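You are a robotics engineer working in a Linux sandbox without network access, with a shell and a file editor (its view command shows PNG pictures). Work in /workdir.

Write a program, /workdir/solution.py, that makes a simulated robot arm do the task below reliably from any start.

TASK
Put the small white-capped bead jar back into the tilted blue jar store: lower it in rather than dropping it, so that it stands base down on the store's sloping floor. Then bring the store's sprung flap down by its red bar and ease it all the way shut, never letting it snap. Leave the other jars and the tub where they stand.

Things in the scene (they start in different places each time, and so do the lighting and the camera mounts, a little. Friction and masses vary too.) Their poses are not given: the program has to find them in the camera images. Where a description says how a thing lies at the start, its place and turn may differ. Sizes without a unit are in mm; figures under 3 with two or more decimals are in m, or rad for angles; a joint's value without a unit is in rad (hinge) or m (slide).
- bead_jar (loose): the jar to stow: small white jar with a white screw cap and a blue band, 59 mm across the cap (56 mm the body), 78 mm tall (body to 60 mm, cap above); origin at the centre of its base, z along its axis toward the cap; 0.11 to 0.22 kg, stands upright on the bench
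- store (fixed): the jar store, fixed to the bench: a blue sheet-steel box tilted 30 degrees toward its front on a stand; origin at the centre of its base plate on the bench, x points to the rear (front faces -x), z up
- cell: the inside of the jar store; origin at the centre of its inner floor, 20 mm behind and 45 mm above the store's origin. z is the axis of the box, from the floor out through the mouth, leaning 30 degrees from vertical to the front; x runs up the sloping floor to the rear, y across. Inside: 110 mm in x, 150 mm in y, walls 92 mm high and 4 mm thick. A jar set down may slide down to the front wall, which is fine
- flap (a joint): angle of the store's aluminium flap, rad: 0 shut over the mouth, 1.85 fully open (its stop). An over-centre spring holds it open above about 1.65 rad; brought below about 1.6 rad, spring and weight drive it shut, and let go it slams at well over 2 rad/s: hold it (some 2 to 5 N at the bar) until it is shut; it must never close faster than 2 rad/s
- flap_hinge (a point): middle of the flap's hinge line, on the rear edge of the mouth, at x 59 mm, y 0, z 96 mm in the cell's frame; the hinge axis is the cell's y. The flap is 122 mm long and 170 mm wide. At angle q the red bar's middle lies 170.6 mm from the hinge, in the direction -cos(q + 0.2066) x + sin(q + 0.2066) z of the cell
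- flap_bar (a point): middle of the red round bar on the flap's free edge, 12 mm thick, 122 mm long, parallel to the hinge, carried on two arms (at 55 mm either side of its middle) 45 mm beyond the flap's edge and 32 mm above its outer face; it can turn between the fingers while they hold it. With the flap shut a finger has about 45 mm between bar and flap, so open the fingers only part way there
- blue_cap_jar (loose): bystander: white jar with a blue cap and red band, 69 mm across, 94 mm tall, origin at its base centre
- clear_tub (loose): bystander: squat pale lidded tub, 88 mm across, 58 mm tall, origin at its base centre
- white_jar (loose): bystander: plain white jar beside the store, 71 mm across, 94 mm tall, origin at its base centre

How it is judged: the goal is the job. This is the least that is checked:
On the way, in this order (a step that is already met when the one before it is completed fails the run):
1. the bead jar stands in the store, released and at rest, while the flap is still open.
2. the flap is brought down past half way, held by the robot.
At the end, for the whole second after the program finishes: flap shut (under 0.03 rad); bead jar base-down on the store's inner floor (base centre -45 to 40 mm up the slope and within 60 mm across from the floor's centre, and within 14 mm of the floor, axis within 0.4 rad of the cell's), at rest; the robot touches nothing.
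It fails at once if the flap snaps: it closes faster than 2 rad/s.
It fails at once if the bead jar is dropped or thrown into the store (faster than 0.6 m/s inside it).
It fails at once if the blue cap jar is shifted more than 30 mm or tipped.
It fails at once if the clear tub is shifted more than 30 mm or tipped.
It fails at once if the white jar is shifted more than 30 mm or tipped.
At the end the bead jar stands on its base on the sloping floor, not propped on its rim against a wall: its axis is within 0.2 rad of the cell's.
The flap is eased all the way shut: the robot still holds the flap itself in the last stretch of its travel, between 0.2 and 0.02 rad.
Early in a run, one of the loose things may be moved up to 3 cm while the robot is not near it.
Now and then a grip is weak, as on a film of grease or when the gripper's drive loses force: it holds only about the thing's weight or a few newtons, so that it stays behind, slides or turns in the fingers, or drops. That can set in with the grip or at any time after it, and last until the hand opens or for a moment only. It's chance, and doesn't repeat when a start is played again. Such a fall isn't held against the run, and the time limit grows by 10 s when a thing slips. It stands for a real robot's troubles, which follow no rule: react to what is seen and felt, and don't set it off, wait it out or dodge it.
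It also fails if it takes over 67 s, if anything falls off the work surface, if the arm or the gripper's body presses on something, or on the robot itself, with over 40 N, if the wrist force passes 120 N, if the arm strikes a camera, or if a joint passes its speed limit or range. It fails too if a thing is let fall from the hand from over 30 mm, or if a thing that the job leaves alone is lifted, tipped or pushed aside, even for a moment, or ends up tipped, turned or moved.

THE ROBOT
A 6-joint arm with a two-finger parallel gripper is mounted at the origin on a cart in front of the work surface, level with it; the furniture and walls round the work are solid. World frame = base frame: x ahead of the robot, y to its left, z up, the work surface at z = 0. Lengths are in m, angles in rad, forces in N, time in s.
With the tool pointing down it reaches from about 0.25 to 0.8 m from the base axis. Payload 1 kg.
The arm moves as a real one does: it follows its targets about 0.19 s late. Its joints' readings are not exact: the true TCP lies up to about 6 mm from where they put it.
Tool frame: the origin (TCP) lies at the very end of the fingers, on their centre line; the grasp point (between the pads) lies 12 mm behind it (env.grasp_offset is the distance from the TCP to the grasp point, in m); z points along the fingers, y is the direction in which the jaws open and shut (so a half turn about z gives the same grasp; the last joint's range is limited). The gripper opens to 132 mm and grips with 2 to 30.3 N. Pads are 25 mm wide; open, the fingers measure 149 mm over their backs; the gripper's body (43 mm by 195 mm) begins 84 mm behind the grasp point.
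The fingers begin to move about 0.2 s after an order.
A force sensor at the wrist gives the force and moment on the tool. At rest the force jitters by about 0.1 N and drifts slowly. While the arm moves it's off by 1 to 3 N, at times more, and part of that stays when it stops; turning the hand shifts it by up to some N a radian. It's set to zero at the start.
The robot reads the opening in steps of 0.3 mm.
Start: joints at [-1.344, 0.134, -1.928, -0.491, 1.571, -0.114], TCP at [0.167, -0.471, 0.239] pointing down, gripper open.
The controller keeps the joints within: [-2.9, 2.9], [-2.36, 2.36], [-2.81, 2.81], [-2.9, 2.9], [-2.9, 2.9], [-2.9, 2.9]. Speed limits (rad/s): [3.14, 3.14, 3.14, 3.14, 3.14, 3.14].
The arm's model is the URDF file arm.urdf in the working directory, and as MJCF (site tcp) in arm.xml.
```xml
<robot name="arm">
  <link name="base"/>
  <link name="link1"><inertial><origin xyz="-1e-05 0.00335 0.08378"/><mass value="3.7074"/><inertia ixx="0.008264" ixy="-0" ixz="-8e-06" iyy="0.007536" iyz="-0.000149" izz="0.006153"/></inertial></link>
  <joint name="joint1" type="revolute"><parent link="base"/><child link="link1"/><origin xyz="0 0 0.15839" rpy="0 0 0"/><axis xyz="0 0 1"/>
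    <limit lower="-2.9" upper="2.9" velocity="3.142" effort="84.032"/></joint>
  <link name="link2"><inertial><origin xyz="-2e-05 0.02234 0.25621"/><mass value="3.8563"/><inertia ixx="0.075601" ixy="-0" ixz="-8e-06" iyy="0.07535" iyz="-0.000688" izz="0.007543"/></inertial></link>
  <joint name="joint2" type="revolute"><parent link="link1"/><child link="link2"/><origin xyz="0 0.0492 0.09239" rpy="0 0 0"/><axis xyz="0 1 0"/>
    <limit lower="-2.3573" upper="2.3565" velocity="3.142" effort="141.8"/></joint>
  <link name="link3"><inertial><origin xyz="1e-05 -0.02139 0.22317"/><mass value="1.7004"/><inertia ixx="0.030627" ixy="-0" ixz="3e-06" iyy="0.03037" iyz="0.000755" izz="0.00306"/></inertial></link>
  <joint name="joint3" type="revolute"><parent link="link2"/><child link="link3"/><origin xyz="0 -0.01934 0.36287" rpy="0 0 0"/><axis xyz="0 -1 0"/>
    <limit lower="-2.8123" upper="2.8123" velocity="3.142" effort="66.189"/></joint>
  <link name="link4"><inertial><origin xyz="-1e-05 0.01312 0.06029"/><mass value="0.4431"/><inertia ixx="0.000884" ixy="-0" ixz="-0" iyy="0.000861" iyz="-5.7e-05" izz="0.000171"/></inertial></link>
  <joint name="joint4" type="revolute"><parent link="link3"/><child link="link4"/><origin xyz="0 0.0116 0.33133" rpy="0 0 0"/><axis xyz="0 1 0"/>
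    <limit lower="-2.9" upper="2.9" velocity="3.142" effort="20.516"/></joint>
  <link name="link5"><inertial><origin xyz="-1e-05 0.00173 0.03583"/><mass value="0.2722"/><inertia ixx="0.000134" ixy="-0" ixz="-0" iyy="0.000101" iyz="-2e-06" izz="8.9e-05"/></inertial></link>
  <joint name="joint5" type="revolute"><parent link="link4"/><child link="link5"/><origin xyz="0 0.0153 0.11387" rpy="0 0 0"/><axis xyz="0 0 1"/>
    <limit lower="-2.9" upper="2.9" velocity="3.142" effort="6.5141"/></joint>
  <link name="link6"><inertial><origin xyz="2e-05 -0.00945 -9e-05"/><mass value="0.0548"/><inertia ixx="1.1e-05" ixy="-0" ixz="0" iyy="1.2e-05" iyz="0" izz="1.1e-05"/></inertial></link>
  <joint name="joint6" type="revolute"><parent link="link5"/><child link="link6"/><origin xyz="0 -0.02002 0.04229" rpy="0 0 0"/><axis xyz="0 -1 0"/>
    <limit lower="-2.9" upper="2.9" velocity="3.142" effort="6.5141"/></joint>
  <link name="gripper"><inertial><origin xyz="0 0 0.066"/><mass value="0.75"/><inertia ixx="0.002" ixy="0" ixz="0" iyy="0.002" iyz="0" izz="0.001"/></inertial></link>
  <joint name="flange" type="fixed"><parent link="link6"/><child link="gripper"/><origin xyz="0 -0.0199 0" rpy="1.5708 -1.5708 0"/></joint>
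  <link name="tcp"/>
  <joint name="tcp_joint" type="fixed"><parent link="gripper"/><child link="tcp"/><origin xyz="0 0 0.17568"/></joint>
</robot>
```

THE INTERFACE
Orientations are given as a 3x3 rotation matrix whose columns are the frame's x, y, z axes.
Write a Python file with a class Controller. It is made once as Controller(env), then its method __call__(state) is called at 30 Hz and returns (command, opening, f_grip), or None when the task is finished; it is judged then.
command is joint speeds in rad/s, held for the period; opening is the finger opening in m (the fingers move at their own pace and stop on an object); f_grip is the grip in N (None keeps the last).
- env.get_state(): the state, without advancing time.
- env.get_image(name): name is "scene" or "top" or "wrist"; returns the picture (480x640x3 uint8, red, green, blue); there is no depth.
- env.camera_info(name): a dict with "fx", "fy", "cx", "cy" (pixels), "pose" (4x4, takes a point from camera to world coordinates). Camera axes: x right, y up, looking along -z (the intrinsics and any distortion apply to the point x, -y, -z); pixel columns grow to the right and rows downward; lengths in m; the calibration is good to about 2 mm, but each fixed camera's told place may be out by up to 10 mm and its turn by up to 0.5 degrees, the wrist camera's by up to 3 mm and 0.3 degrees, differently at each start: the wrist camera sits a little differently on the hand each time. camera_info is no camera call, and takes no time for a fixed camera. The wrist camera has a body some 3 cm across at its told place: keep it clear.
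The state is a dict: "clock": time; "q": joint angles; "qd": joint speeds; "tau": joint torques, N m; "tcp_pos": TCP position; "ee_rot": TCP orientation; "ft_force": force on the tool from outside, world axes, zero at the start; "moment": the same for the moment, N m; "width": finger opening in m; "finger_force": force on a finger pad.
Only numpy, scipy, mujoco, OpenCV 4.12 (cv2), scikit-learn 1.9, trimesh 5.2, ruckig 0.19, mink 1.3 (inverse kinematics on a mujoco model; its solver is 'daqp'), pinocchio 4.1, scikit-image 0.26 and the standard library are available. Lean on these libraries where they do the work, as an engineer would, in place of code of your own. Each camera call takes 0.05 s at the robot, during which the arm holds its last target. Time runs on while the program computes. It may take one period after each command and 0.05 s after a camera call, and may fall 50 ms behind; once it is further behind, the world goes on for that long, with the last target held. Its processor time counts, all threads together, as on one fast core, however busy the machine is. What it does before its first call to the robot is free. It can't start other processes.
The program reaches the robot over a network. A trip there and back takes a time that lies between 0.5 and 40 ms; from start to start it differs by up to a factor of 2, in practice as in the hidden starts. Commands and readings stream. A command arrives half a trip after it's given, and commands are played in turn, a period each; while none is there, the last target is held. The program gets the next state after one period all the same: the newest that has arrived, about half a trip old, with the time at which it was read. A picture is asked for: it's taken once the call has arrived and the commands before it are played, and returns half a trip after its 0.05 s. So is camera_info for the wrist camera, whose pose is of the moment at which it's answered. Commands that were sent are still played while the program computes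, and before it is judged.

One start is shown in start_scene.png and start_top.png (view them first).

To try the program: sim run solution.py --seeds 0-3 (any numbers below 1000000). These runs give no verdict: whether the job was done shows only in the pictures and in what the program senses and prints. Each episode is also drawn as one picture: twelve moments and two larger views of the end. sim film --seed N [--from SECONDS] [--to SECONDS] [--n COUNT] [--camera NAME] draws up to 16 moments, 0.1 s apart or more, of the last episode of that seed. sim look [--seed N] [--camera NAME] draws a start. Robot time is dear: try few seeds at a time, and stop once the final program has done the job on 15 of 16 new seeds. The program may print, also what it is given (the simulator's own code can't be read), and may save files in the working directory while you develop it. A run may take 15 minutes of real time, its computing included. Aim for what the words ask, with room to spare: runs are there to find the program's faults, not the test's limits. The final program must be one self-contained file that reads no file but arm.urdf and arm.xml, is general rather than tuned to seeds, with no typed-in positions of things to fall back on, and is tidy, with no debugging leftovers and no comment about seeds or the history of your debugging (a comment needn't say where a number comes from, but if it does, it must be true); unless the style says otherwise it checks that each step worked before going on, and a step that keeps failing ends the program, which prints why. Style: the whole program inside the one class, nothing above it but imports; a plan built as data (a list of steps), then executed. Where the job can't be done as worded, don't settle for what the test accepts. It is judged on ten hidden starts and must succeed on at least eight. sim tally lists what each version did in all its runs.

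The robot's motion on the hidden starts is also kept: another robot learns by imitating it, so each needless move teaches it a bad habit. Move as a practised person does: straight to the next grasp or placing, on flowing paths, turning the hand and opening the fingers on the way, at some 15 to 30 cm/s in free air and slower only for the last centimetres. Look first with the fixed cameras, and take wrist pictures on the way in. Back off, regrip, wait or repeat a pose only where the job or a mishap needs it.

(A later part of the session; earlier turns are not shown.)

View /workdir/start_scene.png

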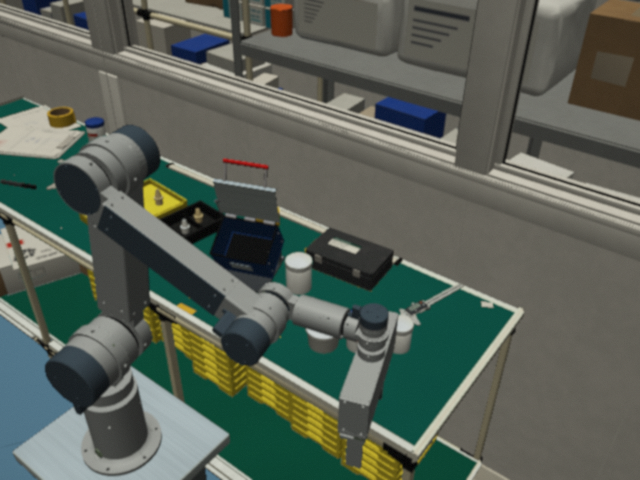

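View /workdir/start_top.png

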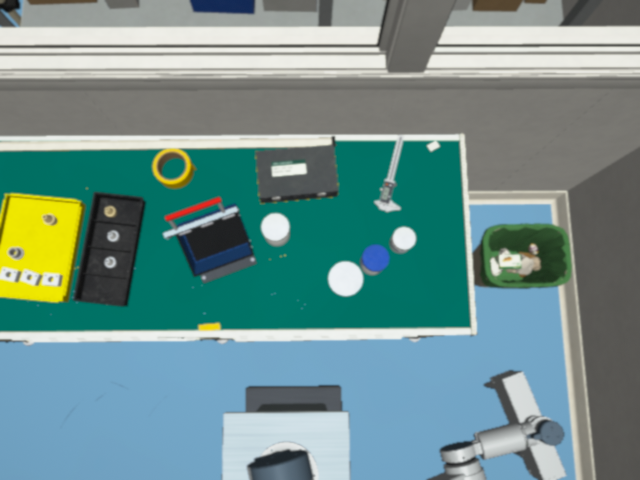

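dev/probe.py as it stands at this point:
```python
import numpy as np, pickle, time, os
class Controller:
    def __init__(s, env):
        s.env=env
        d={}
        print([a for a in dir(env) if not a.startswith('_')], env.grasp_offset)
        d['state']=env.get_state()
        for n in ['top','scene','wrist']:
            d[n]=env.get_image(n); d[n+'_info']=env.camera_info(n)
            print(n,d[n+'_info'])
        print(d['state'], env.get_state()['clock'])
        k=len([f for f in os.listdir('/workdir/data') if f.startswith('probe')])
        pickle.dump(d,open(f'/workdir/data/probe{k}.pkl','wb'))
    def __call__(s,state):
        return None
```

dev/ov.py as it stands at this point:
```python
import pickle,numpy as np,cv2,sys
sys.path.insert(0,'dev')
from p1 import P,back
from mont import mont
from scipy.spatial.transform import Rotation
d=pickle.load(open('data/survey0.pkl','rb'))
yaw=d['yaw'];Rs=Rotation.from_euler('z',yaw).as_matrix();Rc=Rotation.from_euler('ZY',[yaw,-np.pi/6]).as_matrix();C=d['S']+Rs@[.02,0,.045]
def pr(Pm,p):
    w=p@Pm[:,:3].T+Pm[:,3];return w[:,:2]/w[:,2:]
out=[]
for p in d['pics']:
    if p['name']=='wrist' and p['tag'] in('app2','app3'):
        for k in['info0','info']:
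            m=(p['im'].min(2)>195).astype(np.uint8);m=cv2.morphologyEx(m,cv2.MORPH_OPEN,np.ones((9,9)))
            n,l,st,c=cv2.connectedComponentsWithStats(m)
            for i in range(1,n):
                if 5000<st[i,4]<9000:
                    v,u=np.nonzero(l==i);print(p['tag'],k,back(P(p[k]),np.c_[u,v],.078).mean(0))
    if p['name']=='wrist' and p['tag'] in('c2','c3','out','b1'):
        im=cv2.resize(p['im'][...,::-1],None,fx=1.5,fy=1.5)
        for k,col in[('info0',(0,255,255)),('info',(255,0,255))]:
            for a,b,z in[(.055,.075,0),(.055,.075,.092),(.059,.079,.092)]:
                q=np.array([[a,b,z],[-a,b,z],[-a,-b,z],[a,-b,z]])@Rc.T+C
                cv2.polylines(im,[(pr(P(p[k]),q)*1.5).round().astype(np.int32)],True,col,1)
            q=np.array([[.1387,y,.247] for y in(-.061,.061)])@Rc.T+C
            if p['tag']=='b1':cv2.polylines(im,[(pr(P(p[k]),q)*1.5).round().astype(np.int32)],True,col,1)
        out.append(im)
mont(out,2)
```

```bash
cd /workdir; cat > solution.py <<'E'
from collections import Counter, deque, namedtuple
from itertools import product

import cv2
import mink
import mujoco
import numpy as np
import ruckig
from scipy.optimize import minimize
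from scipy.spatial.transform import Rotation


class Controller:
    """Stows the bead jar in the tilted store, then eases the flap shut.

    A hand pose is (x, y, z, yaw, tilt, spin): the fingers point down, leaning
    by tilt toward the heading yaw, and are turned by spin about their own axis.
    A frame is a 4x4 matrix. The bead jar's frame lies at the centre of the top
    of its cap, with z along its axis. Steps are generators that yield once a
    control period.
    """

    Step = namedtuple("Step", "name action guard", defaults=[None])
    View = namedtuple("View", "image projection hand")
    Lid = namedtuple("Lid", "radius height colour")

    class Setback(Exception):
        """A step did not work; the message says why."""

    class Leg:
        """A rest-to-rest motion along path(0..1). Legs that overlap add up."""

        def __init__(self, path, length, speed):
            limits = ruckig.InputParameter(1)
            limits.target_position = [length]
            limits.max_velocity = [speed]
            limits.max_acceleration = [0.8]
            limits.max_jerk = [5.0]
            self.profile = ruckig.Trajectory(1)
            ruckig.Ruckig(1).calculate(limits, self.profile)
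            self.path, self.length = path, length
            self.left = self.profile.duration
            self.reached = path(0.0)

        def advance(self, period):
            """Return the change of pose over one period."""
            self.left = max(self.left - period, 0.0)
            travel = self.profile.at_time(self.profile.duration - self.left)[0][0]
            before, self.reached = self.reached, self.path(travel / self.length)
            return self.reached - before

    PERIOD = 1 / 30
    MAX_TRIES = 4

    JAR = Lid(0.0295, 0.078, "white")
    JAR_BODY_RADIUS = 0.028
    JAR_CAP_HEIGHT = 0.018
    BYSTANDERS = {
        "blue cap jar": Lid(0.0345, 0.094, "blue"),
        "clear tub": Lid(0.044, 0.058, "white"),
        "white jar": Lid(0.0355, 0.094, "white"),
    }
    CELL_ORIGIN = (0.020, 0.0, 0.045)
    CELL_TILT = np.pi / 6
    CELL_SIZE = (0.110, 0.150, 0.092)
    HINGE = np.array([0.059, 0.0, 0.096])
    BAR_RADIUS, BAR_PHASE, BAR_LENGTH = 0.1706, 0.2066, 0.122
    FLAP_OPEN, FLAP_OVER_CENTRE = 1.85, 1.65

    SPEED, ENTRY_SPEED, FLAP_SPEED, TOUCH_SPEED = 0.28, 0.18, 0.15, 0.025
    TURN_LEVER = 0.2          # m of travel that take as long as a radian of turn
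    JOINT_SPEED = 2.5
    BLEND = 0.5               # s by which consecutive legs overlap
    GRIP_FORCE, TOUCH_FORCE = 28.0, 4.0
    WIDE_OPEN, JAR_OPENING, BAR_OPENING = 0.132, 0.088, 0.042
    JAR_DEPTH = 0.047         # how far the fingertips reach past the cap's top
    BAR_DEPTH = 0.022         # and past the bar's axis
    LOOK_HEIGHT, CARRY_HEIGHT = 0.15, 0.19
    HOVER = (-0.012, 0.0, 0.175)   # the fingertips over the mouth, cell frame
    SEAT_X = -0.020                # leaves the jar just short of the front wall
    GOOD_MATCH = 0.55

    def __init__(self, env):
        self.env = env
        self.model = mujoco.MjModel.from_xml_path("arm.xml")
        self.arm = mink.Configuration(self.model)
        self.tcp_task = mink.FrameTask("tcp", "site", 1.0, 0.3)
        self.joint_limits = [mink.ConfigurationLimit(self.model)]

        self.state = env.get_state()
        self.joints = self.state["q"].copy()
        self.arm.update(self.joints)
        heading = np.arctan2(*self.state["ee_rot"][1::-1, 0])
        self.pose = np.r_[self.state["tcp_pos"], heading, 0.0, 0.0]
        self.goal = self.pose.copy()
        self.legs = []
        self.opening = self.WIDE_OPEN
        self.forces = deque(maxlen=10)

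        self.first_view = None    # the top view from before anything moved
        self.cell = None
        self.bystanders = {}
        self.jar = None
        self.held = None          # the jar's frame in the hand's, while gripped
        self.situation = None     # how the jar lies: a key of the plans
        self.flap = self.FLAP_OPEN
        self.run = self._execute()

    def __call__(self, state):
        self.state = state
        self.forces.append(state["ft_force"])
        try:
            next(self.run)
        except StopIteration:
            return None
        for leg in self.legs:
            self.pose = self.pose + leg.advance(self.PERIOD)
        self.legs = [leg for leg in self.legs if leg.left > 0]
        self._solve_arm(self.arm, self.pose, 2)
        speeds = (self.arm.q - self.joints) / self.PERIOD
        speeds /= max(1.0, np.abs(speeds).max() / self.JOINT_SPEED)
        self.joints = self.joints + speeds * self.PERIOD
        return speeds, self.opening, self.GRIP_FORCE

    # ------------------------------------------------------------------ plan

    def _plan(self):
        """List the steps that lead on from the present situation."""
        step = self.Step
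        look = [step("look around", self._look_around)]
        grip = [step("grip the jar", self._grip_jar)]
        put_down = [
            step("set the jar on the bench", self._set_on_bench, self._check_jar_held),
            *look,
        ]
        stow = [
            step("carry the jar", self._carry_jar, self._check_jar_held),
            step("lower the jar", self._lower_jar, self._check_jar_held),
            step("release the jar", self._release_jar),
        ]
        shut = [
            step("reach for the bar", self._reach_bar),
            step("grip the bar", self._grip_bar),
            step("ease the flap shut", self._ease_flap, self._check_bar_held),
            step("let go of the bar", self._release_bar),
        ]
        plans = {
            None: [step("survey the bench", self._survey)],
            "unknown": look,
            "standing": [step("reach for the jar", self._reach_jar), *grip, *stow, *shut],
            "stowed": shut,
            "slipped in the hand": put_down,
            "lying": [step("reach for the lying jar", self._reach_lying_jar), *grip, *put_down],
            "askew in the store": [step("reach into the store", self._reach_into_store),
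                                   *grip, *put_down],
        }
        return plans[self.situation]

    def _execute(self):
        """Run the plan; plan anew when it runs out or a step fails."""
        tries, reason = Counter(), "the jar never ends up standing"
        while self.situation != "done":
            try:
                for step in self._plan():
                    tries[step.name] += 1
                    if tries[step.name] > self.MAX_TRIES:
                        print(f"Giving up at '{step.name}': {reason}.")
                        return
                    for _ in step.action():
                        yield
                        if step.guard:
                            step.guard()
            except self.Setback as setback:
                reason = str(setback)
                print(f"'{step.name}' failed: {reason}.")
                self._halt()
                if self.situation not in (None, "stowed"):
                    self.situation = "slipped in the hand" if self._has_jar() else "unknown"
                yield

    # ----------------------------------------------------------- jar steps

    def _survey(self):
        """Find the store and the four loose things in the top view."""
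        view = self.first_view = self._take_view("top")
        bar = self._apply(self._cell_frame(np.zeros(3), 0.0), self._bar_in_cell(self.FLAP_OPEN))
        found = self._find_bar(view, self._frame((0, 0, bar[2])))
        if found is None:
            raise self.Setback("the flap's red bar is not in view")
        middle, along = found
        yaw = np.arctan2(-along[0], along[1])
        if middle @ self._heading(yaw) < 0:
            yaw -= np.copysign(np.pi, yaw)
        self.cell = self._cell_frame(middle * (1, 1, 0) - bar[0] * self._heading(yaw), yaw)
        lids = {name: self._search_bench(view, lid)
                for name, lid in {"bead jar": self.JAR, **self.BYSTANDERS}.items()}
        self.jar = lids.pop("bead jar")
        if self.jar is None:
            raise self.Setback("the bead jar is not in view")
        self.bystanders = {name: frame for name, frame in lids.items() if frame is not None}
        self.situation = "standing"
        yield from ()

    def _reach_jar(self):
        """Swing over the standing jar, correct from the wrist view, come down."""
        grasp = self._choose_upright_grasp()
        yield from self._move(self._at_height(grasp, self.LOOK_HEIGHT), lead=0.25)
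        if not self._track_jars():
            yield from self._settle()
            if not self._track_jars():
                raise self.Setback("the jar is not where it was seen")
        grasp[:2] = self.jar[:2, 3]
        if self._clearance(grasp, self.JAR_OPENING) < 0.010:
            grasp = self._choose_upright_grasp()
        self.opening = self.JAR_OPENING
        yield from self._move(self._at_height(grasp, self.LOOK_HEIGHT), lead=0.35)
        yield from self._descend(grasp, "the fingers met something beside the jar")

    def _grip_jar(self):
        yield from self._close_fingers(0.2)
        self.held = np.linalg.inv(self._hand_frame(self.goal)) @ self.jar
        self._check_jar_held()

    def _carry_jar(self):
        """Lift the jar and bring it over the mouth, measuring both on the way."""
        hover = self._in_cell(self.HOVER)
        lifted = self._at_height(self.goal, self.CARRY_HEIGHT)
        yield from self._move(lifted, lead=self.BLEND)
        # The hand finishes turning before its wide body comes abreast of the flap.
        back = lifted[:3] - hover[:3]
        via = hover.copy()
        via[:3] += back * min(1.0, 0.15 / np.linalg.norm(back))
        rear = self._heading(hover[3])
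        via[:3] -= rear * max(0.0, (via[:3] - hover[:3]) @ rear - 0.01)
        yield from self._move(via, lead=self.BLEND)
        yield from self._move(hover, lead=0.3)
        view = self._take_view("wrist")
        if not self._locate_cell(view):
            yield from self._settle()
            view = self._take_view("wrist")
            if not self._locate_cell(view):
                raise self.Setback("the store's mouth is not where it was seen")
        self._locate_held_jar(view)

    def _lower_jar(self):
        """Lower the jar along the cell's axis until its base meets the floor."""
        turn = self._turn_in_hand()
        if abs(turn) > 0.15:
            raise self.Setback("the jar has turned in the fingers")
        seat = self._in_cell((self.SEAT_X, 0.0, self.JAR.height))
        seat[4] -= turn
        seat[:3] -= self._hand_frame(seat)[:3, :3] @ self.held[:3, 3]
        axis = self.cell[:3, 2]
        above = self._in_cell(self.HOVER)
        above[4] = seat[4]
        yield from self._move(above, lead=self.BLEND)
        yield from self._touch_down(seat, -axis)
        view = self._take_view("wrist")
        self._locate_held_jar(view)
        if not self._is_seated(view.hand @ self.held, 0.25):
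            raise self.Setback("the jar is not standing on the store's floor")

    def _release_jar(self):
        """Open, draw the hand out of the store and see that the jar stands."""
        yield from self._open_fingers(0.080)
        yield from self._move(self._in_cell((self.SEAT_X, 0.0, 0.235)), lead=0.4)
        self._look_into_store()
        if self.situation != "stowed":
            raise self.Setback("the jar is not standing in the store")

    # ---------------------------------------------------------- flap steps

    def _reach_bar(self):
        """Come round in front of the bar, correct from the wrist view, move in."""
        self.opening = self.BAR_OPENING
        grasp = self._choose_bar_grasp()
        fingers, jaws = self._hand_frame(grasp)[:3, [2, 1]].T
        standoff = self._shifted(grasp, -0.065 * fingers)
        if self.flap < self.FLAP_OVER_CENTRE or self.pose[2] > standoff[2] - 0.05:
            yield from self._back_off(0.045)
        yield from self._move(standoff, lead=0.15)
        error = self._bar_error(grasp)
        if error is None:
            self.flap = 0.0 if self.flap else self.FLAP_OPEN
            raise self.Setback("the bar is not where it should be")
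        shift = jaws * (error @ jaws)
        self.cell[:3, 3] += shift
        yield from self._move(self._shifted(standoff, shift), lead=self.BLEND)
        yield from self._descend(self._shifted(grasp, shift), "the fingers met the flap")

    def _grip_bar(self):
        yield from self._close_fingers(0.09)
        self._check_bar_held()

    def _ease_flap(self):
        """Lead the bar down its arc until the flap is felt to meet the rim."""
        unloaded = np.median(self.forces, axis=0)
        if self.flap < self.FLAP_OVER_CENTRE:
            # It fell shut by itself: raise it again, to bring it down by hand.
            yield from self._swing_flap(0.0, 1.2, unloaded, 0.0)
            start = 1.2
        else:
            start = self.FLAP_OPEN
        yield from self._swing_flap(start, 0.07, unloaded, 0.2)
        closing = -self.cell[:3, :3] @ self._bar_direction(np.pi / 2)
        beyond = self._shifted(self.goal, 0.030 * closing)
        if not (yield from self._feel(self._move(beyond, self.TOUCH_SPEED), closing)):
            raise self.Setback("the flap was not felt to shut")
        if abs(self._flap_angle()) > 0.08:
            raise self.Setback("the flap stopped short")
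        yield from self._wait(0.1)

    def _swing_flap(self, start, end, unloaded, lead):
        """Follow the bar's arc, giving way to force along its radius."""
        def path(share):
            bar = self._bar_in_cell(start + share * (end - start))
            return np.r_[self.cell[:3, :3] @ bar, 0.0, 0.0, 0.0]

        for _ in self._follow(path, abs(end - start) * self.BAR_RADIUS, self.FLAP_SPEED, lead):
            yield
            angle = self._flap_angle()
            self.flap = self.FLAP_OPEN if angle > self.FLAP_OVER_CENTRE else 0.0
            radius = self.cell[:3, :3] @ self._bar_direction(angle)
            strain = (self.state["ft_force"] - unloaded) @ radius
            give = 0.0008 * (strain - np.clip(strain, -1.5, 1.5)) * self.PERIOD * radius
            self.pose, self.goal = self._shifted(self.pose, give), self._shifted(self.goal, give)

    def _release_bar(self):
        """Open, draw back and see that the flap lies shut."""
        grasp = self.goal.copy()
        yield from self._open_fingers(0.036)
        yield from self._back_off(0.06)
        yield from self._settle()
        if self._bar_error(grasp) is None:
            raise self.Setback("the flap is not seen shut")
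        print("The jar stands in the store and the flap is shut.")
        self.situation = "done"

    # -------------------------------------------------------- after a mishap

    def _look_around(self):
        """Find the jar again: under the hand first, then from above."""
        at_store = self._over_store()
        if self.opening == 0.0:
            yield from self._open_fingers(self.JAR_OPENING)
        if at_store:
            yield from self._leave_store()
        else:
            yield from self._rise(self.LOOK_HEIGHT)
        self.opening = self.WIDE_OPEN
        yield from self._settle()
        if self._look_into_store() if at_store else self._track_jars():
            return
        aside = np.r_[0.29, np.clip(self.goal[1], -0.25, -0.05), 0.24, -0.3, 0.0, 0.0]
        yield from self._move(aside)
        yield from self._settle()
        if self._search_for_jar(self._take_view("top")):
            return
        yield from self._move(self._in_cell(self.HOVER))
        yield from self._settle()
        if not self._look_into_store():
            raise self.Setback("the jar is nowhere to be seen")

    def _reach_lying_jar(self):
        """Look at the lying jar from above, then come down on it from the cap's side."""
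        self.opening = self.WIDE_OPEN
        centre = self._jar_centre()
        heading = np.arctan(self.jar[1, 2] / self.jar[0, 2])
        yield from self._move(np.r_[centre[:2], self.LOOK_HEIGHT, heading, 0.0, 0.0])
        yield from self._settle()
        jar = self._find_lying_jar(self._take_view("wrist"), self._frame(centre * (1, 1, 0)), 0.05)
        if jar is None:
            raise self.Setback("the lying jar is not where it was seen")
        self.jar = jar
        grasp = self._choose_lying_grasp()
        self.opening = self.JAR_OPENING
        yield from self._move(self._at_height(grasp, 0.12), lead=0.2)
        yield from self._descend(grasp, "the fingers met something beside the jar")

    def _reach_into_store(self):
        """Put the fingers either side of a jar that lies or leans in the store."""
        x, y, z = self._apply(np.linalg.inv(self.cell), self._jar_centre())
        side = abs(self.jar[:3, 2] @ self.cell[:3, 1])
        self.opening = min(0.080 + 0.05 * side, 0.110)
        room = (self.CELL_SIZE[1] - self.opening) / 2 - 0.012
        x, y = np.clip(x, -0.034, -0.005), np.clip(y, -room, room)
        yield from self._move(self._in_cell((x, y, 0.12)), lead=0.2)
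        yield from self._descend(self._in_cell((x, y, max(z - 0.012, 0.016))),
                                 "the fingers cannot get round the jar")

    def _set_on_bench(self):
        """Put the held jar on a free spot, upright if the arm can manage it."""
        if self._over_store():
            yield from self._leave_store()
        else:
            yield from self._move(self._at_height(self.goal, self.CARRY_HEIGHT), lead=0.3)
        self._update_held_jar()
        rest = self._choose_resting_pose()
        yield from self._move(self._at_height(rest, self.CARRY_HEIGHT - 0.03), lead=0.1)
        if self._update_held_jar():
            rest = self._resting_pose(rest[:2], rest[3])
        yield from self._touch_down(rest, np.array([0.0, 0.0, -1.0]))
        self.jar = self._frame((*(self._hand_frame(self.goal) @ self.held)[:2, 3], self.JAR.height))
        self.situation = "unknown"

    def _leave_store(self):
        x, y, z = self._apply(np.linalg.inv(self.cell), self.goal[:3])
        if z < self.HOVER[2] - 0.03:
            yield from self._move(self._in_cell((x, y, self.HOVER[2])), lead=0.2)
        yield from self._move(self._in_cell(self.HOVER), lead=0.2)

    def _rise(self, height):
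        """Go straight up to height, levelling the hand once it is clear."""
        raised = self._at_height(self.goal, max(height, self.goal[2]))
        yield from self._move(raised, lead=0.3)
        raised[4] = 0.0
        yield from self._move(raised)

    # ---------------------------------------------------------------- checks

    def _has_jar(self):
        return self.held is not None and self.state["width"] > 0.048

    def _check_jar_held(self):
        if not self._has_jar():
            self.held = None
            raise self.Setback("the jar is not in the fingers")

    def _check_bar_held(self):
        if not 0.005 < self.state["width"] < 0.020:
            raise self.Setback("the bar is not in the fingers")

    def _is_seated(self, jar, lean):
        base = self._apply(np.linalg.inv(self.cell) @ jar, (0, 0, -self.JAR.height))
        upright = jar[:3, 2] @ self.cell[:3, 2] > np.cos(lean)
        return upright and abs(base[0]) < 0.04 and abs(base[1]) < 0.055 and abs(base[2]) < 0.012

    def _over_store(self):
        x, y, _ = self._apply(np.linalg.inv(self.cell), self.goal[:3])
        return abs(x) < 0.07 and abs(y) < 0.11

    # ---------------------------------------------------------------- motion

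    def _follow(self, path, length, speed, lead):
        """Start a leg and return once it has only lead seconds left."""
        leg = self.Leg(path, length, speed)
        self.legs.append(leg)
        self.goal = self.goal + path(1.0) - path(0.0)
        while leg.left > lead:
            yield

    def _move(self, pose, speed=SPEED, lead=0.0):
        change = pose - self.goal
        turn = np.hypot(change[3] + change[5], change[4])
        length = max(np.linalg.norm(change[:3]), self.TURN_LEVER * turn, 1e-4)
        yield from self._follow(lambda share: share * change, length, speed, lead)

    def _feel(self, motion, direction, threshold=TOUCH_FORCE):
        """Run a motion; stop and return True if something resists it."""
        for _ in motion:
            yield
            earlier = np.median(list(self.forces)[:5], axis=0)
            if (earlier - self.forces[-1]) @ direction > threshold:
                self._halt()
                self.pose[:3] = self.goal[:3] = self.state["tcp_pos"] + 0.0005 * direction
                return True
        return False

    def _descend(self, grasp, complaint):
        """Move the open fingers in to a grasp."""
        way = grasp[:3] - self.goal[:3]
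        motion = self._move(grasp, self.ENTRY_SPEED, lead=0.07)
        if (yield from self._feel(motion, way / np.linalg.norm(way), 2 * self.TOUCH_FORCE)):
            raise self.Setback(complaint)

    def _touch_down(self, rest, direction):
        """Lower the held jar toward rest, the last centimetre slowly, until it is borne."""
        near = self._move(self._shifted(rest, -0.010 * direction), self.ENTRY_SPEED, lead=0.2)
        if not (yield from self._feel(near, direction, 2 * self.TOUCH_FORCE)):
            beyond = self._shifted(rest, 0.014 * direction)
            yield from self._feel(self._move(beyond, self.TOUCH_SPEED), direction)

    def _back_off(self, distance):
        fingers = self._hand_frame(self.goal)[:3, 2]
        yield from self._move(self._shifted(self.goal, -distance * fingers), lead=0.2)

    def _halt(self):
        self.legs = []
        self.goal = self.pose.copy()

    def _wait(self, seconds):
        for _ in range(round(seconds / self.PERIOD)):
            yield

    def _settle(self):
        while self.legs:
            yield
        yield from self._wait(0.25)

    def _close_fingers(self, rate):
        """Close at rate (m/s) until the pads press."""
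        for _ in self._wait(self.opening / rate + 0.8):
            self.opening = max(self.opening - rate * self.PERIOD, 0.0)
            yield
            if self.state["finger_force"] > 0.6 * self.GRIP_FORCE:
                self.opening = 0.0
                return
        raise self.Setback("the fingers do not grip")

    def _open_fingers(self, opening):
        self.held = None
        gripped = self.state["width"]
        self.opening = max(opening, gripped + 0.02)
        for _ in self._wait(1.0):
            yield
            if self.state["width"] > gripped + 0.004:
                return
        raise self.Setback("the fingers do not open")

    def _solve_arm(self, arm, pose, rounds):
        self.tcp_task.set_target(mink.SE3.from_matrix(self._hand_frame(pose)))
        for _ in range(rounds):
            change = mink.solve_ik(arm, [self.tcp_task], 1.0, "daqp", damping=1e-4,
                                   limits=self.joint_limits)
            arm.integrate_inplace(change, 1.0)

    # ------------------------------------------------------ choice of poses

    def _choose_upright_grasp(self):
        """Turn the jaws clear of the neighbours, with the least turning overall."""
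        yaw = self._cell_yaw()
        now = self.goal[3] + self.goal[5]
        bearing = np.arctan2(self.jar[1, 3], self.jar[0, 3])
        tip = self.jar[:3, 3] - (0, 0, self.JAR_DEPTH)

        def merit(pose):
            heading = yaw + pose[5]
            turning = abs(heading - now) + 1.1 * abs(heading - yaw)
            return min(self._clearance(pose, self.JAR_OPENING), 0.028) - 0.002 * turning

        return max((np.r_[tip, yaw, 0.0, heading - yaw]
                    for heading in bearing + np.linspace(-1.9, 1.9, 39)), key=merit)

    def _choose_bar_grasp(self):
        """Lean the hand as far as the arm allows, so that a pad bears the flap's pull."""
        yaw = self._cell_yaw()
        spin = -np.copysign(np.pi / 2, yaw - np.arctan2(self.cell[1, 3], self.cell[0, 3]))

        def grasp(angle, tilt):
            pose = np.r_[self._apply(self.cell, self._bar_in_cell(angle)), yaw, tilt, spin]
            return self._shifted(pose, self.BAR_DEPTH * self._hand_frame(pose)[:3, 2])

        tilt = next((t for t in (0.8, 0.7, 0.6, 0.5) if self._reachable(grasp(0.0, t))), 0.4)
        return grasp(self.flap, tilt)

    def _choose_lying_grasp(self):
        """Lean the hand from the cap's side, so that the jar can be stood up."""
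        toward_base = np.arctan2(-self.jar[1, 2], -self.jar[0, 2])
        bearing = np.arctan2(self.jar[1, 3], self.jar[0, 3])
        for lean, flip in product((0.8, 0.6, 0.45, 0.0), (0.0, np.pi)):
            heading = bearing + (toward_base + flip - bearing + np.pi) % (2 * np.pi) - np.pi
            pose = np.r_[self._jar_centre(), heading, lean * np.cos(flip), 0.0]
            pose = self._shifted(pose, 0.014 * self._hand_frame(pose)[:3, 2])
            margin = 0.008 if lean else -0.005
            if self._clearance(pose, self.JAR_OPENING) > margin and self._reachable(pose):
                return pose
        raise self.Setback("there is no room to grasp the lying jar")

    def _choose_resting_pose(self):
        """Pick the nearest free spot and heading at which the jar can be set down."""
        now = self.goal[3] + self.goal[5]
        options = sorted(product(self._free_spots(), np.linspace(-2.0, 2.0, 9)),
                         key=lambda option: np.linalg.norm(option[0] - self.goal[:2])
                         + 0.05 * abs(option[1] - now))
        for spot, heading in options:
            pose = self._resting_pose(spot, heading)
            if self._clearance(pose, self.WIDE_OPEN) > 0.015 and self._reachable(pose):
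                return pose
        raise self.Setback("there is no room to set the jar down")

    def _resting_pose(self, spot, heading):
        """The pose that rests the held jar on the bench, upright or else lying."""
        turn = self._turn_in_hand()
        standable = abs(turn) < 1.2 and abs(self.held[1, 2]) < 0.5
        pose = np.r_[spot, 0.0, heading, np.clip(-turn, -0.9, 0.9) if standable else 0.0, 0.0]
        jar = self._hand_frame(pose) @ self.held
        rise = jar[2, 2]
        lowest = (jar[2, 3] - self.JAR.height * max(rise, 0.0)
                  - self.JAR_BODY_RADIUS * np.sqrt(max(1 - rise ** 2, 0.0)))
        return self._at_height(pose, max(-lowest, 0.012))

    def _reachable(self, pose):
        """Whether the arm gets there with its joints, and its elbow and wrist, in the clear."""
        bearing = np.arctan2(pose[1], pose[0])
        seed = np.r_[bearing, 0.6, -1.9, -1.0, np.pi / 2, bearing - pose[3] - pose[5]]
        arm = mink.Configuration(self.model, np.clip(seed, -2.3, 2.3))
        self._solve_arm(arm, pose, 8)
        if np.linalg.norm(self.tcp_task.compute_error(arm)) > 0.002:
            return False
        q = arm.q
        wrist = np.linspace(arm.data.body("link4").xpos, arm.data.body("link6").xpos, 4)
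        return (-2.62 < q[2] < -0.4 and q[3] > -2.42 and 0.4 < q[4] < 2.75 and abs(q[5]) < 2.7
                and wrist[:, 2].min() > 0.065 and self._distance_to_things(wrist) > 0.05)

    def _clearance(self, pose, opening):
        """The least distance from the fingers, hand and camera to anything standing."""
        out = opening / 2
        fingers = product((-0.0125, 0.0125), (-out - 0.009, -out, out, out + 0.009), (0.0, -0.05))
        body = product((-0.022, 0.022), np.linspace(-0.098, 0.098, 7), (-0.095,))
        points = np.array([*fingers, *body, (0.082, 0.012, -0.14)])
        return self._distance_to_things(self._apply(self._hand_frame(pose), points))

    def _distance_to_things(self, points):
        """Treat the bystanders, the store and its open flap as upright cylinders."""
        cylinders = [(*frame[:2, 3], *self.BYSTANDERS[name][:2])
                     for name, frame in self.bystanders.items()]
        for side in (-0.045, 0.045):
            cylinders.append((*self._apply(self.cell, (0, side, 0.046))[:2], 0.085, 0.16))
            cylinders.append((*self._apply(self.cell, self.HINGE + (0, side, 0))[:2], 0.045, 0.335))
        x, y, radius, height = np.array(cylinders).T[:, :, None]
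        across = np.hypot(points[:, 0] - x, points[:, 1] - y) - radius
        return np.maximum(across, points[:, 2] - height).min()

    # -------------------------------------------------------------- geometry

    @staticmethod
    def _frame(origin, rotation=np.eye(3)):
        frame = np.eye(4)
        frame[:3, :3], frame[:3, 3] = rotation, origin
        return frame

    @staticmethod
    def _apply(frame, points):
        return np.asarray(points) @ frame[:3, :3].T + frame[:3, 3]

    @staticmethod
    def _heading(yaw):
        return np.array([np.cos(yaw), np.sin(yaw), 0.0])

    @staticmethod
    def _shifted(pose, shift):
        return pose + np.r_[shift, 0.0, 0.0, 0.0]

    @staticmethod
    def _at_height(pose, height):
        return np.r_[pose[:2], height, pose[3:]]

    def _hand_frame(self, pose):
        turned = Rotation.from_euler("ZYZ", pose[3:] * (1, -1, 1)).as_matrix()
        return self._frame(pose[:3], turned * (1, -1, -1))

    def _cell_frame(self, store_origin, yaw):
        store = self._frame(store_origin, Rotation.from_euler("z", yaw).as_matrix())
        lean = Rotation.from_euler("y", -self.CELL_TILT).as_matrix()
        return store @ self._frame(self.CELL_ORIGIN, lean)

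    def _cell_yaw(self):
        return np.arctan2(-self.cell[0, 1], self.cell[1, 1])

    def _in_cell(self, point):
        """The hand pose at a point of the cell's frame, fingers along its axis."""
        return np.r_[self._apply(self.cell, point), self._cell_yaw(), self.CELL_TILT, 0.0]

    def _bar_direction(self, angle):
        return np.array([-np.cos(angle + self.BAR_PHASE), 0.0, np.sin(angle + self.BAR_PHASE)])

    def _bar_in_cell(self, angle):
        return self.HINGE + self.BAR_RADIUS * self._bar_direction(angle)

    def _flap_angle(self):
        """The flap's angle while the hand holds its bar."""
        bar = self.state["tcp_pos"] - self.BAR_DEPTH * self.state["ee_rot"][:, 2]
        x, _, z = self._apply(np.linalg.inv(self.cell), bar) - self.HINGE
        return np.arctan2(z, -x) - self.BAR_PHASE

    def _jar_centre(self):
        return self._apply(self.jar, (0, 0, -self.JAR.height / 2))

    def _turn_in_hand(self):
        """By how much the held jar's axis tilts further than the fingers do."""
        return np.arctan2(-self.held[0, 2], -self.held[2, 2])

    # ---------------------------------------------------------------- vision

    def _take_view(self, camera):
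        hand = self._frame(self.state["tcp_pos"], self.state["ee_rot"])
        info = self.env.camera_info(camera)
        image = self.env.get_image(camera)
        lens = np.array([[info["fx"], 0, -info["cx"]], [0, -info["fy"], -info["cy"]], [0, 0, -1]])
        return self.View(image, lens @ np.linalg.inv(info["pose"])[:3], hand)

    @staticmethod
    def _shade(view, colour):
        """How strongly each pixel shows a colour: a clear edge is a step of 1 or more."""
        red, green, blue = cv2.split(view.image.astype(np.float32))
        if colour == "white":
            return np.minimum(red, blue) / 50
        if colour == "blue":
            return (blue - green) / 30
        if colour == "red":
            return (red - np.maximum(green, blue)) / (0.45 * red + 10)
        if colour == "green":
            return (green - red) / (0.35 * green + 10)
        # The store's blue walls against its black rim and mat; all else is left out.
        other = ((red > 0.75 * blue) & (red > 75)) | (green > blue + 8)
        shade = np.clip((blue - green) / 15, 0, 2)
        shade[cv2.dilate(other.astype(np.uint8), np.ones((3, 3), np.uint8)) > 0] = np.nan
        return shade

    @staticmethod
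    def _onto_plane(view, plane, pixels):
        """The world points in the xy plane of a frame that pixels show."""
        homography = (view.projection @ plane)[:, [0, 1, 3]]
        x, y, scale = np.linalg.solve(homography, np.c_[pixels, np.ones(len(pixels))].T)
        return np.c_[x / scale, y / scale] @ plane[:3, :2].T + plane[:3, 3]

    @staticmethod
    def _polygon(corners, count, height=0.0):
        """Points along a chain of corners, and the normals to their left."""
        points, normals = [], []
        for start, end in zip(np.array(corners[:-1]), np.array(corners[1:])):
            dx, dy = (end - start) / np.linalg.norm(end - start)
            points += [(*p, height) for p in np.linspace(start, end, count + 2)[1:-1]]
            normals += [(-dy, dx, 0.0)] * count
        return np.array([points, normals])

    @staticmethod
    def _circle(radius):
        angles = np.linspace(0, 2 * np.pi, 47, endpoint=False)
        outward = np.c_[np.cos(angles), np.sin(angles), 0 * angles]
        return np.array([radius * outward, -outward])

    def _match(self, view, shade, outline, frame, search, refine, gap=0.0008):
        """Fit an outline, whose inside has the stronger shade, to a picture.

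        Starting from frame, shifts and turns (x, y, z, rx, ry, rz) are tried on a
        grid out to the spans in search; then the axes listed in refine are
        polished. Returns the fitted frame and a score, near 1 for a perfect fit.
        """
        points, inward = outline
        camera = view.projection @ frame

        def contrast(offsets, gap):
            turns = Rotation.from_rotvec(offsets[:, 3:]).as_matrix()
            probes = np.r_[points + gap * inward, points - gap * inward].T
            seen = (camera[:, :3] @ turns) @ probes
            seen += (offsets[:, :3] @ camera[:, :3].T + camera[:, 3])[:, :, None]
            u, v = (seen[:, :2] / seen[:, 2:]).astype(np.float32).transpose(1, 0, 2)
            inside, outside = np.hsplit(
                cv2.remap(shade, u, v, cv2.INTER_LINEAR, borderValue=np.nan), 2)
            return np.nan_to_num(inside - outside)

        def misfit(values, gap):
            best[refine] = values * steps[refine]
            return -np.tanh(contrast(best[None], gap) / 3).mean()

        steps = np.array([0.003, 0.003, 0.006, 0.15, 0.15, 0.15])
        counts = np.round(np.array(search) / steps)
        grid = np.stack(np.meshgrid(*(np.arange(-n, n + 1) for n in counts)), -1)
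        grid = grid.reshape(-1, 6) * steps
        scores = [np.tanh(contrast(part, 0.003)).mean(1)
                  for part in np.array_split(grid, 1 + len(grid) // 1000)]
        best = grid[np.concatenate(scores).argmax()]
        for width, size in ((0.002, 0.5), (gap, 0.2)):
            start = best[refine] / steps[refine]
            simplex = np.vstack([start, start + size * np.eye(len(start))])
            fit = minimize(misfit, start, args=(width,), method="Nelder-Mead",
                           options=dict(initial_simplex=simplex, xatol=0.05, maxfev=80))
            best[refine] = fit.x * steps[refine]
        score = np.tanh(contrast(best[None], 2 * gap)).mean()
        return frame @ self._frame(best[:3], Rotation.from_rotvec(best[3:]).as_matrix()), score

    def _find_lid(self, view, lid, near, span, gap=0.0008):
        """The frame and score of the best level lid of a kind near a point."""
        return self._match(view, self._shade(view, lid.colour), self._circle(lid.radius),
                           self._frame((*near[:2], lid.height)), (span, span, 0, 0, 0, 0),
                           [0, 1], gap)

    def _blobs(self, view, mask, height, radius):
        """World points within reach where a mask is wide enough for a disc."""
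        plane = self._frame((0, 0, height))
        pixel = np.linalg.norm(np.subtract(*self._onto_plane(view, plane, [(320, 240), (321, 240)])))
        depth = cv2.distanceTransform(mask.astype(np.uint8), cv2.DIST_L2, 5) * pixel
        cores = (depth > 0.6 * radius) & (depth < 1.6 * radius)
        centres = cv2.connectedComponentsWithStats(cores.astype(np.uint8))[3][1:]
        return [p for p in self._onto_plane(view, plane, centres)
                if p[0] > 0.2 and np.hypot(*p[:2]) < 0.85]

    def _search_bench(self, view, lid):
        """The frame of a standing thing's lid anywhere in the top view, or None."""
        level = 3.2 if lid.colour == "white" else 2.0
        blobs = self._blobs(view, self._shade(view, lid.colour) > level, lid.height, lid.radius)
        fits = [self._find_lid(view, lid, blob, 0.009, 0.0018) for blob in blobs]
        frame, score = max(fits, key=lambda fit: fit[1], default=(None, 0.0))
        return frame if score > 0.75 else None

    def _track_jars(self):
        """Update the standing jar and its near neighbours from a wrist view."""
        view = self._take_view("wrist")
        jar, score = self._find_lid(view, self.JAR, self.jar[:3, 3], 0.054)
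        if score < self.GOOD_MATCH:
            return False
        self.jar, self.situation = jar, "standing"
        for name, frame in self.bystanders.items():
            if np.linalg.norm(frame[:2, 3] - jar[:2, 3]) < 0.13:
                frame, score = self._find_lid(view, self.BYSTANDERS[name], frame[:3, 3], 0.045)
                if score > self.GOOD_MATCH:
                    self.bystanders[name] = frame
        return True

    def _find_bar(self, view, plane):
        """The middle and direction of the red bar, taken to lie in a plane, or None."""
        mask = (self._shade(view, "red") > 1).astype(np.uint8)
        for contour in cv2.findContours(mask, cv2.RETR_EXTERNAL, cv2.CHAIN_APPROX_NONE)[0]:
            if len(contour) < 40:
                continue
            points = self._onto_plane(view, plane, contour[:, 0])
            middle = points.mean(0)
            axes = np.linalg.svd(points - middle, full_matrices=False)[2]
            length, width, _ = np.ptp(points @ axes.T, axis=0)
            if 0.7 < length / self.BAR_LENGTH < 1.25 and width < 0.025:
                return middle, axes[0]
        return None

    def _bar_error(self, grasp):
        """How far the wrist camera sees the bar from where a grasp expects it, or None."""
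        plane = self._hand_frame(grasp) @ self._frame((0, 0, -self.BAR_DEPTH))
        found = self._find_bar(self._take_view("wrist"), plane)
        if found is None or abs((found[0] - plane[:3, 3]) @ plane[:3, 1]) > 0.02:
            return None
        return found[0] - plane[:3, 3]

    def _locate_cell(self, view):
        """Refine the cell's frame from its blue walls, between rim and floor mat."""
        x, y, z = np.array(self.CELL_SIZE) / (2, 2, 1)
        a, b = x - 0.002, y - 0.002
        outline = np.concatenate([
            self._polygon([(x, y), (-x, y), (-x, -y), (x, -y)], 16, z),
            self._polygon([(a, -b), (-a, -b), (-a, b), (a, b)], 16)], axis=1)
        level = self._frame(self.cell[:3, 3], Rotation.from_euler("z", self._cell_yaw()).as_matrix())
        lean = np.linalg.inv(level) @ self.cell
        fitted, score = self._match(view, self._shade(view, "wall"), outline @ lean[:3, :3].T,
                                    level, (0.027, 0.027, 0, 0, 0, 0), [0, 1, 2, 5])
        if score < 0.25:
            return False
        self.cell = fitted @ lean
        return True

    def _update_held_jar(self):
        """Measure the jar in the hand afresh, if its cap can be seen."""
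        try:
            self._locate_held_jar(self._take_view("wrist"))
        except self.Setback:
            return False
        return True

    def _locate_held_jar(self, view):
        """Measure how the jar sits in the hand, from the top of its cap."""
        shade, outline = self._shade(view, "white"), self._circle(self.JAR.radius)
        fingers_up = np.diag([1.0, -1.0, -1.0])
        for start, search in (
                (self.held, (0.006, 0.006, 0.006, 0, 0, 0)),
                (self._frame((0, 0, -0.033), fingers_up), (0.024, 0.006, 0.03, 0, 0.6, 0))):
            jar, score = self._match(view, shade, outline, view.hand @ start, search, [0, 1, 2, 4])
            if score > 0.72:
                self.held = np.linalg.inv(view.hand) @ jar
                return
        raise self.Setback("the jar has slipped in the fingers")

    def _look_into_store(self):
        """See how the jar lies in the store; False if it is not there."""
        view = self._take_view("wrist")
        shade, outline = self._shade(view, "white"), self._circle(self.JAR.radius)
        for cap, search in (((-0.024, 0, self.JAR.height), (0.015, 0.015, 0, 0, 0, 0)),
                            ((-0.009, 0, 0.072), (0.024, 0.048, 0.012, 0.6, 0.6, 0))):
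            jar, score = self._match(view, shade, outline, self.cell @ self._frame(cap),
                                     search, [0, 1, 2, 3, 4])
            if score > 0.72:
                self.jar = jar
                self.situation = "stowed" if self._is_seated(jar, 0.17) else "askew in the store"
                return True
        jar = self._find_lying_jar(view, self.cell @ self._frame((-0.01, 0, 0)), 0.045)
        if jar is not None:
            self.jar, self.situation = jar, "askew in the store"
        return jar is not None

    def _find_lying_jar(self, view, floor, span, gap=0.0008):
        """The frame of the jar lying on a floor near its origin, or None."""
        end, cap, body = self.JAR.height / 2, self.JAR.radius, self.JAR_BODY_RADIUS
        neck = end - self.JAR_CAP_HEIGHT
        outline = np.concatenate([
            self._polygon([(neck, -cap), (end, -cap), (end, cap), (neck, cap)], 8),
            self._polygon([(neck, body), (-end, body), (-end, -body), (neck, -body)], 8)], axis=1)
        shade = np.minimum(self._shade(view, "white"), 3.0)
        middle, _ = self._match(view, shade, outline, floor @ self._frame((0, 0, body)),
                                (span, span, 0, 0, 0, np.pi / 2), [0, 1, 5], gap)
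        ends = [self._match(view, shade, outline, middle @ np.diag([way, way, 1, 1]),
                            np.zeros(6), [0, 1, 2, 5], gap) for way in (1, -1)]
        middle, score = max(ends, key=lambda fit: fit[1])
        if score < self.GOOD_MATCH:
            return None
        return middle @ self._frame((end, 0, 0), Rotation.from_euler("y", np.pi / 2).as_matrix())

    def _search_for_jar(self, view):
        """Look for the jar, standing or lying, all over the bench."""
        jar = self._search_bench(view, self.JAR)
        if jar is not None and self._distance_to_things(jar[None, :3, 3] * (1, 1, 0)) > 0:
            self.jar, self.situation = jar, "standing"
            return True
        radius = self.JAR_BODY_RADIUS
        for blob in self._blobs(view, self._shade(view, "white") > 2.2, radius, radius):
            if self._distance_to_things(blob[None]) > 0:
                jar = self._find_lying_jar(view, self._frame(blob * (1, 1, 0)), 0.018, 0.0018)
                if jar is not None:
                    self.jar, self.situation = jar, "lying"
                    return True
        return False

    def _free_spots(self):
        """Points of the bare bench, in easy reach, with the most room around them."""
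        view = self.first_view
        bare = cv2.medianBlur((self._shade(view, "green") > 1).astype(np.uint8), 7)
        room = cv2.distanceTransform(bare, cv2.DIST_L2, 5)[::8, ::8]
        rows, columns = np.nonzero(room)
        points = self._onto_plane(view, np.eye(4), 8 * np.c_[columns, rows])[:, :2]
        reach = np.linalg.norm(points, axis=1)
        room = room[rows, columns] * ((reach > 0.40) & (reach < 0.64) & (points[:, 0] > 0))
        return points[room > 0.7 * room.max()]
E
cat > dev/off.py <<'E'
import sys,pickle,time,numpy as np
sys.path.insert(0,'/workdir')
from solution import Controller
np.set_printoptions(precision=4,suppress=True,linewidth=200)
class Env:
    def __init__(s,state): s.state=state
    def get_state(s): return s.state
    def set(s,im,info): s.im,s.info=im,info
    def get_image(s,n): return s.im
    def camera_info(s,n): return s.info
class C(Controller):
    def _match(s,*a,**k):
        t=time.process_time();r=super()._match(*a,**k)
        if s.verbose: print('      match',r[0][:3,3],r[0][:3,2],'%.2f %.0fms'%(r[1],1e3*(time.process_time()-t)))
        return r
    verbose=True
if __name__=='__main__':
    for k in range(4):
        d=pickle.load(open(f'data/probe{k}.pkl','rb'));e=Env(d['state']);e.set(d['top'],d['top_info']);c=C(e);c.verbose=k==0
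        t=time.process_time();list(c._survey());print(time.process_time()-t,c.jar[:3,3],{n:f[:2,3] for n,f in c.bystanders.items()},c.cell[:3,3],c._cell_yaw())
        t=time.process_time();g=c._choose_upright_grasp();print(g,c._clearance(g,.088),time.process_time()-t)
        t=time.process_time();print(c._choose_bar_grasp(),time.process_time()-t,len(c._free_spots()))
    d=pickle.load(open('data/survey0.pkl','rb'));p=d['pics'][0];e=Env(p['state']);e.set(p['im'],p['info']);c=C(e);c.verbose=False;list(c._survey());c.verbose=True;cell=c.cell.copy();print(cell[:3,3],c._cell_yaw())
    for p in d['pics']:
        if p['name']!='wrist':continue
        e.set(p['im'],p['info0']);c.state=min(d['log'],key=lambda l:abs(l['clock']-p['tin']));print(p['tag'])
        if p['tag'] in('app2','app3'): c._track_jars()
        if p['tag'] in('c2','c3','c4','out','b1'): c.cell=cell.copy();c._locate_cell(c._take_view('wrist'));print(c._cell_yaw())
        if p['tag'] in('grip','c1','c2','c3','c4','set'):
            c.held=c._frame((0,0,-.047),np.diag([1,-1,-1.]));c._update_held_jar();print('  held',c.held[:3,3],c._turn_in_hand())
        if p['tag'] in('out','b1'): c._look_into_store();print(c.situation,(np.linalg.inv(c.cell)@c.jar)[:3,2:].T)
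E
OMP_NUM_THREADS=1 python dev/off.py
```

```text
      match [0.6484 0.1107 0.078 ] [0. 0. 1.] 0.57 7ms
      match [ 0.5966 -0.1906  0.078 ] [0. 0. 1.] 0.43 5ms
      match [ 0.6146 -0.2655  0.078 ] [0. 0. 1.] 0.97 5ms
      match [ 0.6084 -0.0872  0.094 ] [0. 0. 1.] 0.99 5ms
      match [0.638  0.1032 0.058 ] [0. 0. 1.] 0.84 6ms
      match [ 0.611  -0.1775  0.058 ] [0. 0. 1.] 1.00 7ms
      match [ 0.6051 -0.2736  0.058 ] [0. 0. 1.] 0.45 7ms
      match [0.638  0.1029 0.094 ] [0. 0. 1.] 0.98 5ms
      match [ 0.5958 -0.1658  0.094 ] [0. 0. 1.] 0.52 5ms
      match [ 0.6044 -0.2604  0.094 ] [0. 0. 1.] 0.92 4ms
0.08566876400000001 [ 0.6146 -0.2655  0.078 ] {'blue cap jar': array([ 0.6084, -0.0872]), 'clear tub': array([ 0.611 , -0.1775]), 'white jar': array([0.638 , 0.1029])} [0.6374 0.2644 0.045 ] 0.29501922722138363
[ 0.6146 -0.2655  0.031   0.295   0.     -1.5028] 0.02880670551069607 0.003060943000000038
[0.6493 0.268  0.3128 0.295  0.8    1.5708] 0.0029590630000000395 70
0.08205712600000004 [ 0.5391 -0.3177  0.078 ] {'blue cap jar': array([ 0.5836, -0.2384]), 'clear tub': array([ 0.4897, -0.3957]), 'white jar': array([ 0.6161, -0.004 ])} [0.5864 0.163  0.045 ] 0.6504486571921012
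[ 0.5391 -0.3177  0.031   0.6504  0.      0.017 ] 0.03173744050350323 0.0033138529999999777
[ 0.5963  0.1705  0.3128  0.6504  0.8    -1.5708] 0.0019323410000000596 41
0.08346099100000004 [ 0.4839 -0.2812  0.078 ] {'blue cap jar': array([ 0.4034, -0.2373]), 'clear tub': array([ 0.5616, -0.3253]), 'white jar': array([0.675 , 0.1211])} [0.61   0.2847 0.045 ] 0.8611831175249921
[ 0.4839 -0.2812  0.031   0.8612  0.     -1.0876] 0.03139901584797629 0.003017932000000001
[ 0.6181  0.2942  0.3128  0.8612  0.8    -1.5708] 0.0019526020000000255 47
0.08773830699999996 [ 0.4325 -0.2161  0.078 ] {'blue cap jar': array([ 0.5885, -0.1292]), 'clear tub': array([ 0.5083, -0.1718]), 'white jar': array([0.6367, 0.0778])} [0.6236 0.2343 0.045 ] 0.34800971320818685
[ 0.4325 -0.2161  0.031   0.348   0.     -0.0114] 0.03450731026261532 0.0027961520000000517
[0.6338 0.238  0.3113 0.348  0.7    1.5708] 0.0035281019999999774 37
[0.6374 0.2644 0.045 ] 0.29501922722138363
app
app2
      match [ 0.6085 -0.2636  0.078 ] [0. 0. 1.] 0.95 6ms
      match [ 0.605  -0.1775  0.058 ] [0. 0. 1.] 0.96 6ms
app3
      match [ 0.6119 -0.2621  0.078 ] [0. 0. 1.] 0.95 8ms
      match [ 0.6084 -0.1768  0.058 ] [0. 0. 1.] 0.96 6ms
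down
grip
      match [ 0.6132 -0.2579  0.0699] [ 0.0036 -0.0671  0.9977] 0.91 10ms
  held [-0.0067 -0.0001 -0.0374] -0.06806869143370951
c1
      match [0.5567 0.0134 0.2236] [-0.2474 -0.0931  0.9644] 0.97 10ms
  held [-0.0078 -0.0019 -0.0379] -0.026072424982711086
c2
      match [0.6275 0.2645 0.039 ] [0. 0. 1.] 0.42 10ms
0.3075077588598124
      match [0.5311 0.1454 0.2239] [-0.3788 -0.1228  0.9173] 0.95 10ms
  held [-0.0061 -0.0001 -0.0381] -0.028236576941836608
c3
      match [0.6341 0.2672 0.0443] [0. 0. 1.] 0.58 10ms
0.3142597313339552
      match [0.5145 0.2306 0.2181] [-0.4573 -0.1382  0.8785] 0.93 10ms
  held [-0.0061 -0.0001 -0.0381] -0.026818932752763945
c4
      match [0.6309 0.2661 0.0428] [0. 0. 1.] 0.51 9ms
0.316193146312971
      match [0.561  0.2453 0.1602] [-0.4559 -0.138   0.8793] 0.93 9ms
  held [-0.0061 -0.0001 -0.0381] -0.0292023413410856
set
      match [0.5954 0.2556 0.1088] [-0.4545 -0.139   0.8798] 0.93 8ms
  held [-0.006  -0.0001 -0.0384] -0.0470929300794374
rel
out
      match [0.6264 0.2647 0.0398] [0. 0. 1.] 0.75 10ms
0.3144926924324806
      match [0.5665 0.2486 0.0977] [-0.5066 -0.1675  0.8457] 0.95 10ms
stowed [[-0.0392 -0.0026  0.9992]
 [-0.0247  0.0032  0.0811]]
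b1
      match [0.6276 0.263  0.0395] [0. 0. 1.] 0.78 9ms
0.31147793975995625
      match [0.5671 0.2482 0.1018] [-0.5001 -0.1712  0.8489] 0.91 10ms
stowed [[-0.0332 -0.0097  0.9994]
 [-0.0226  0.0045  0.085 ]]
b2
```

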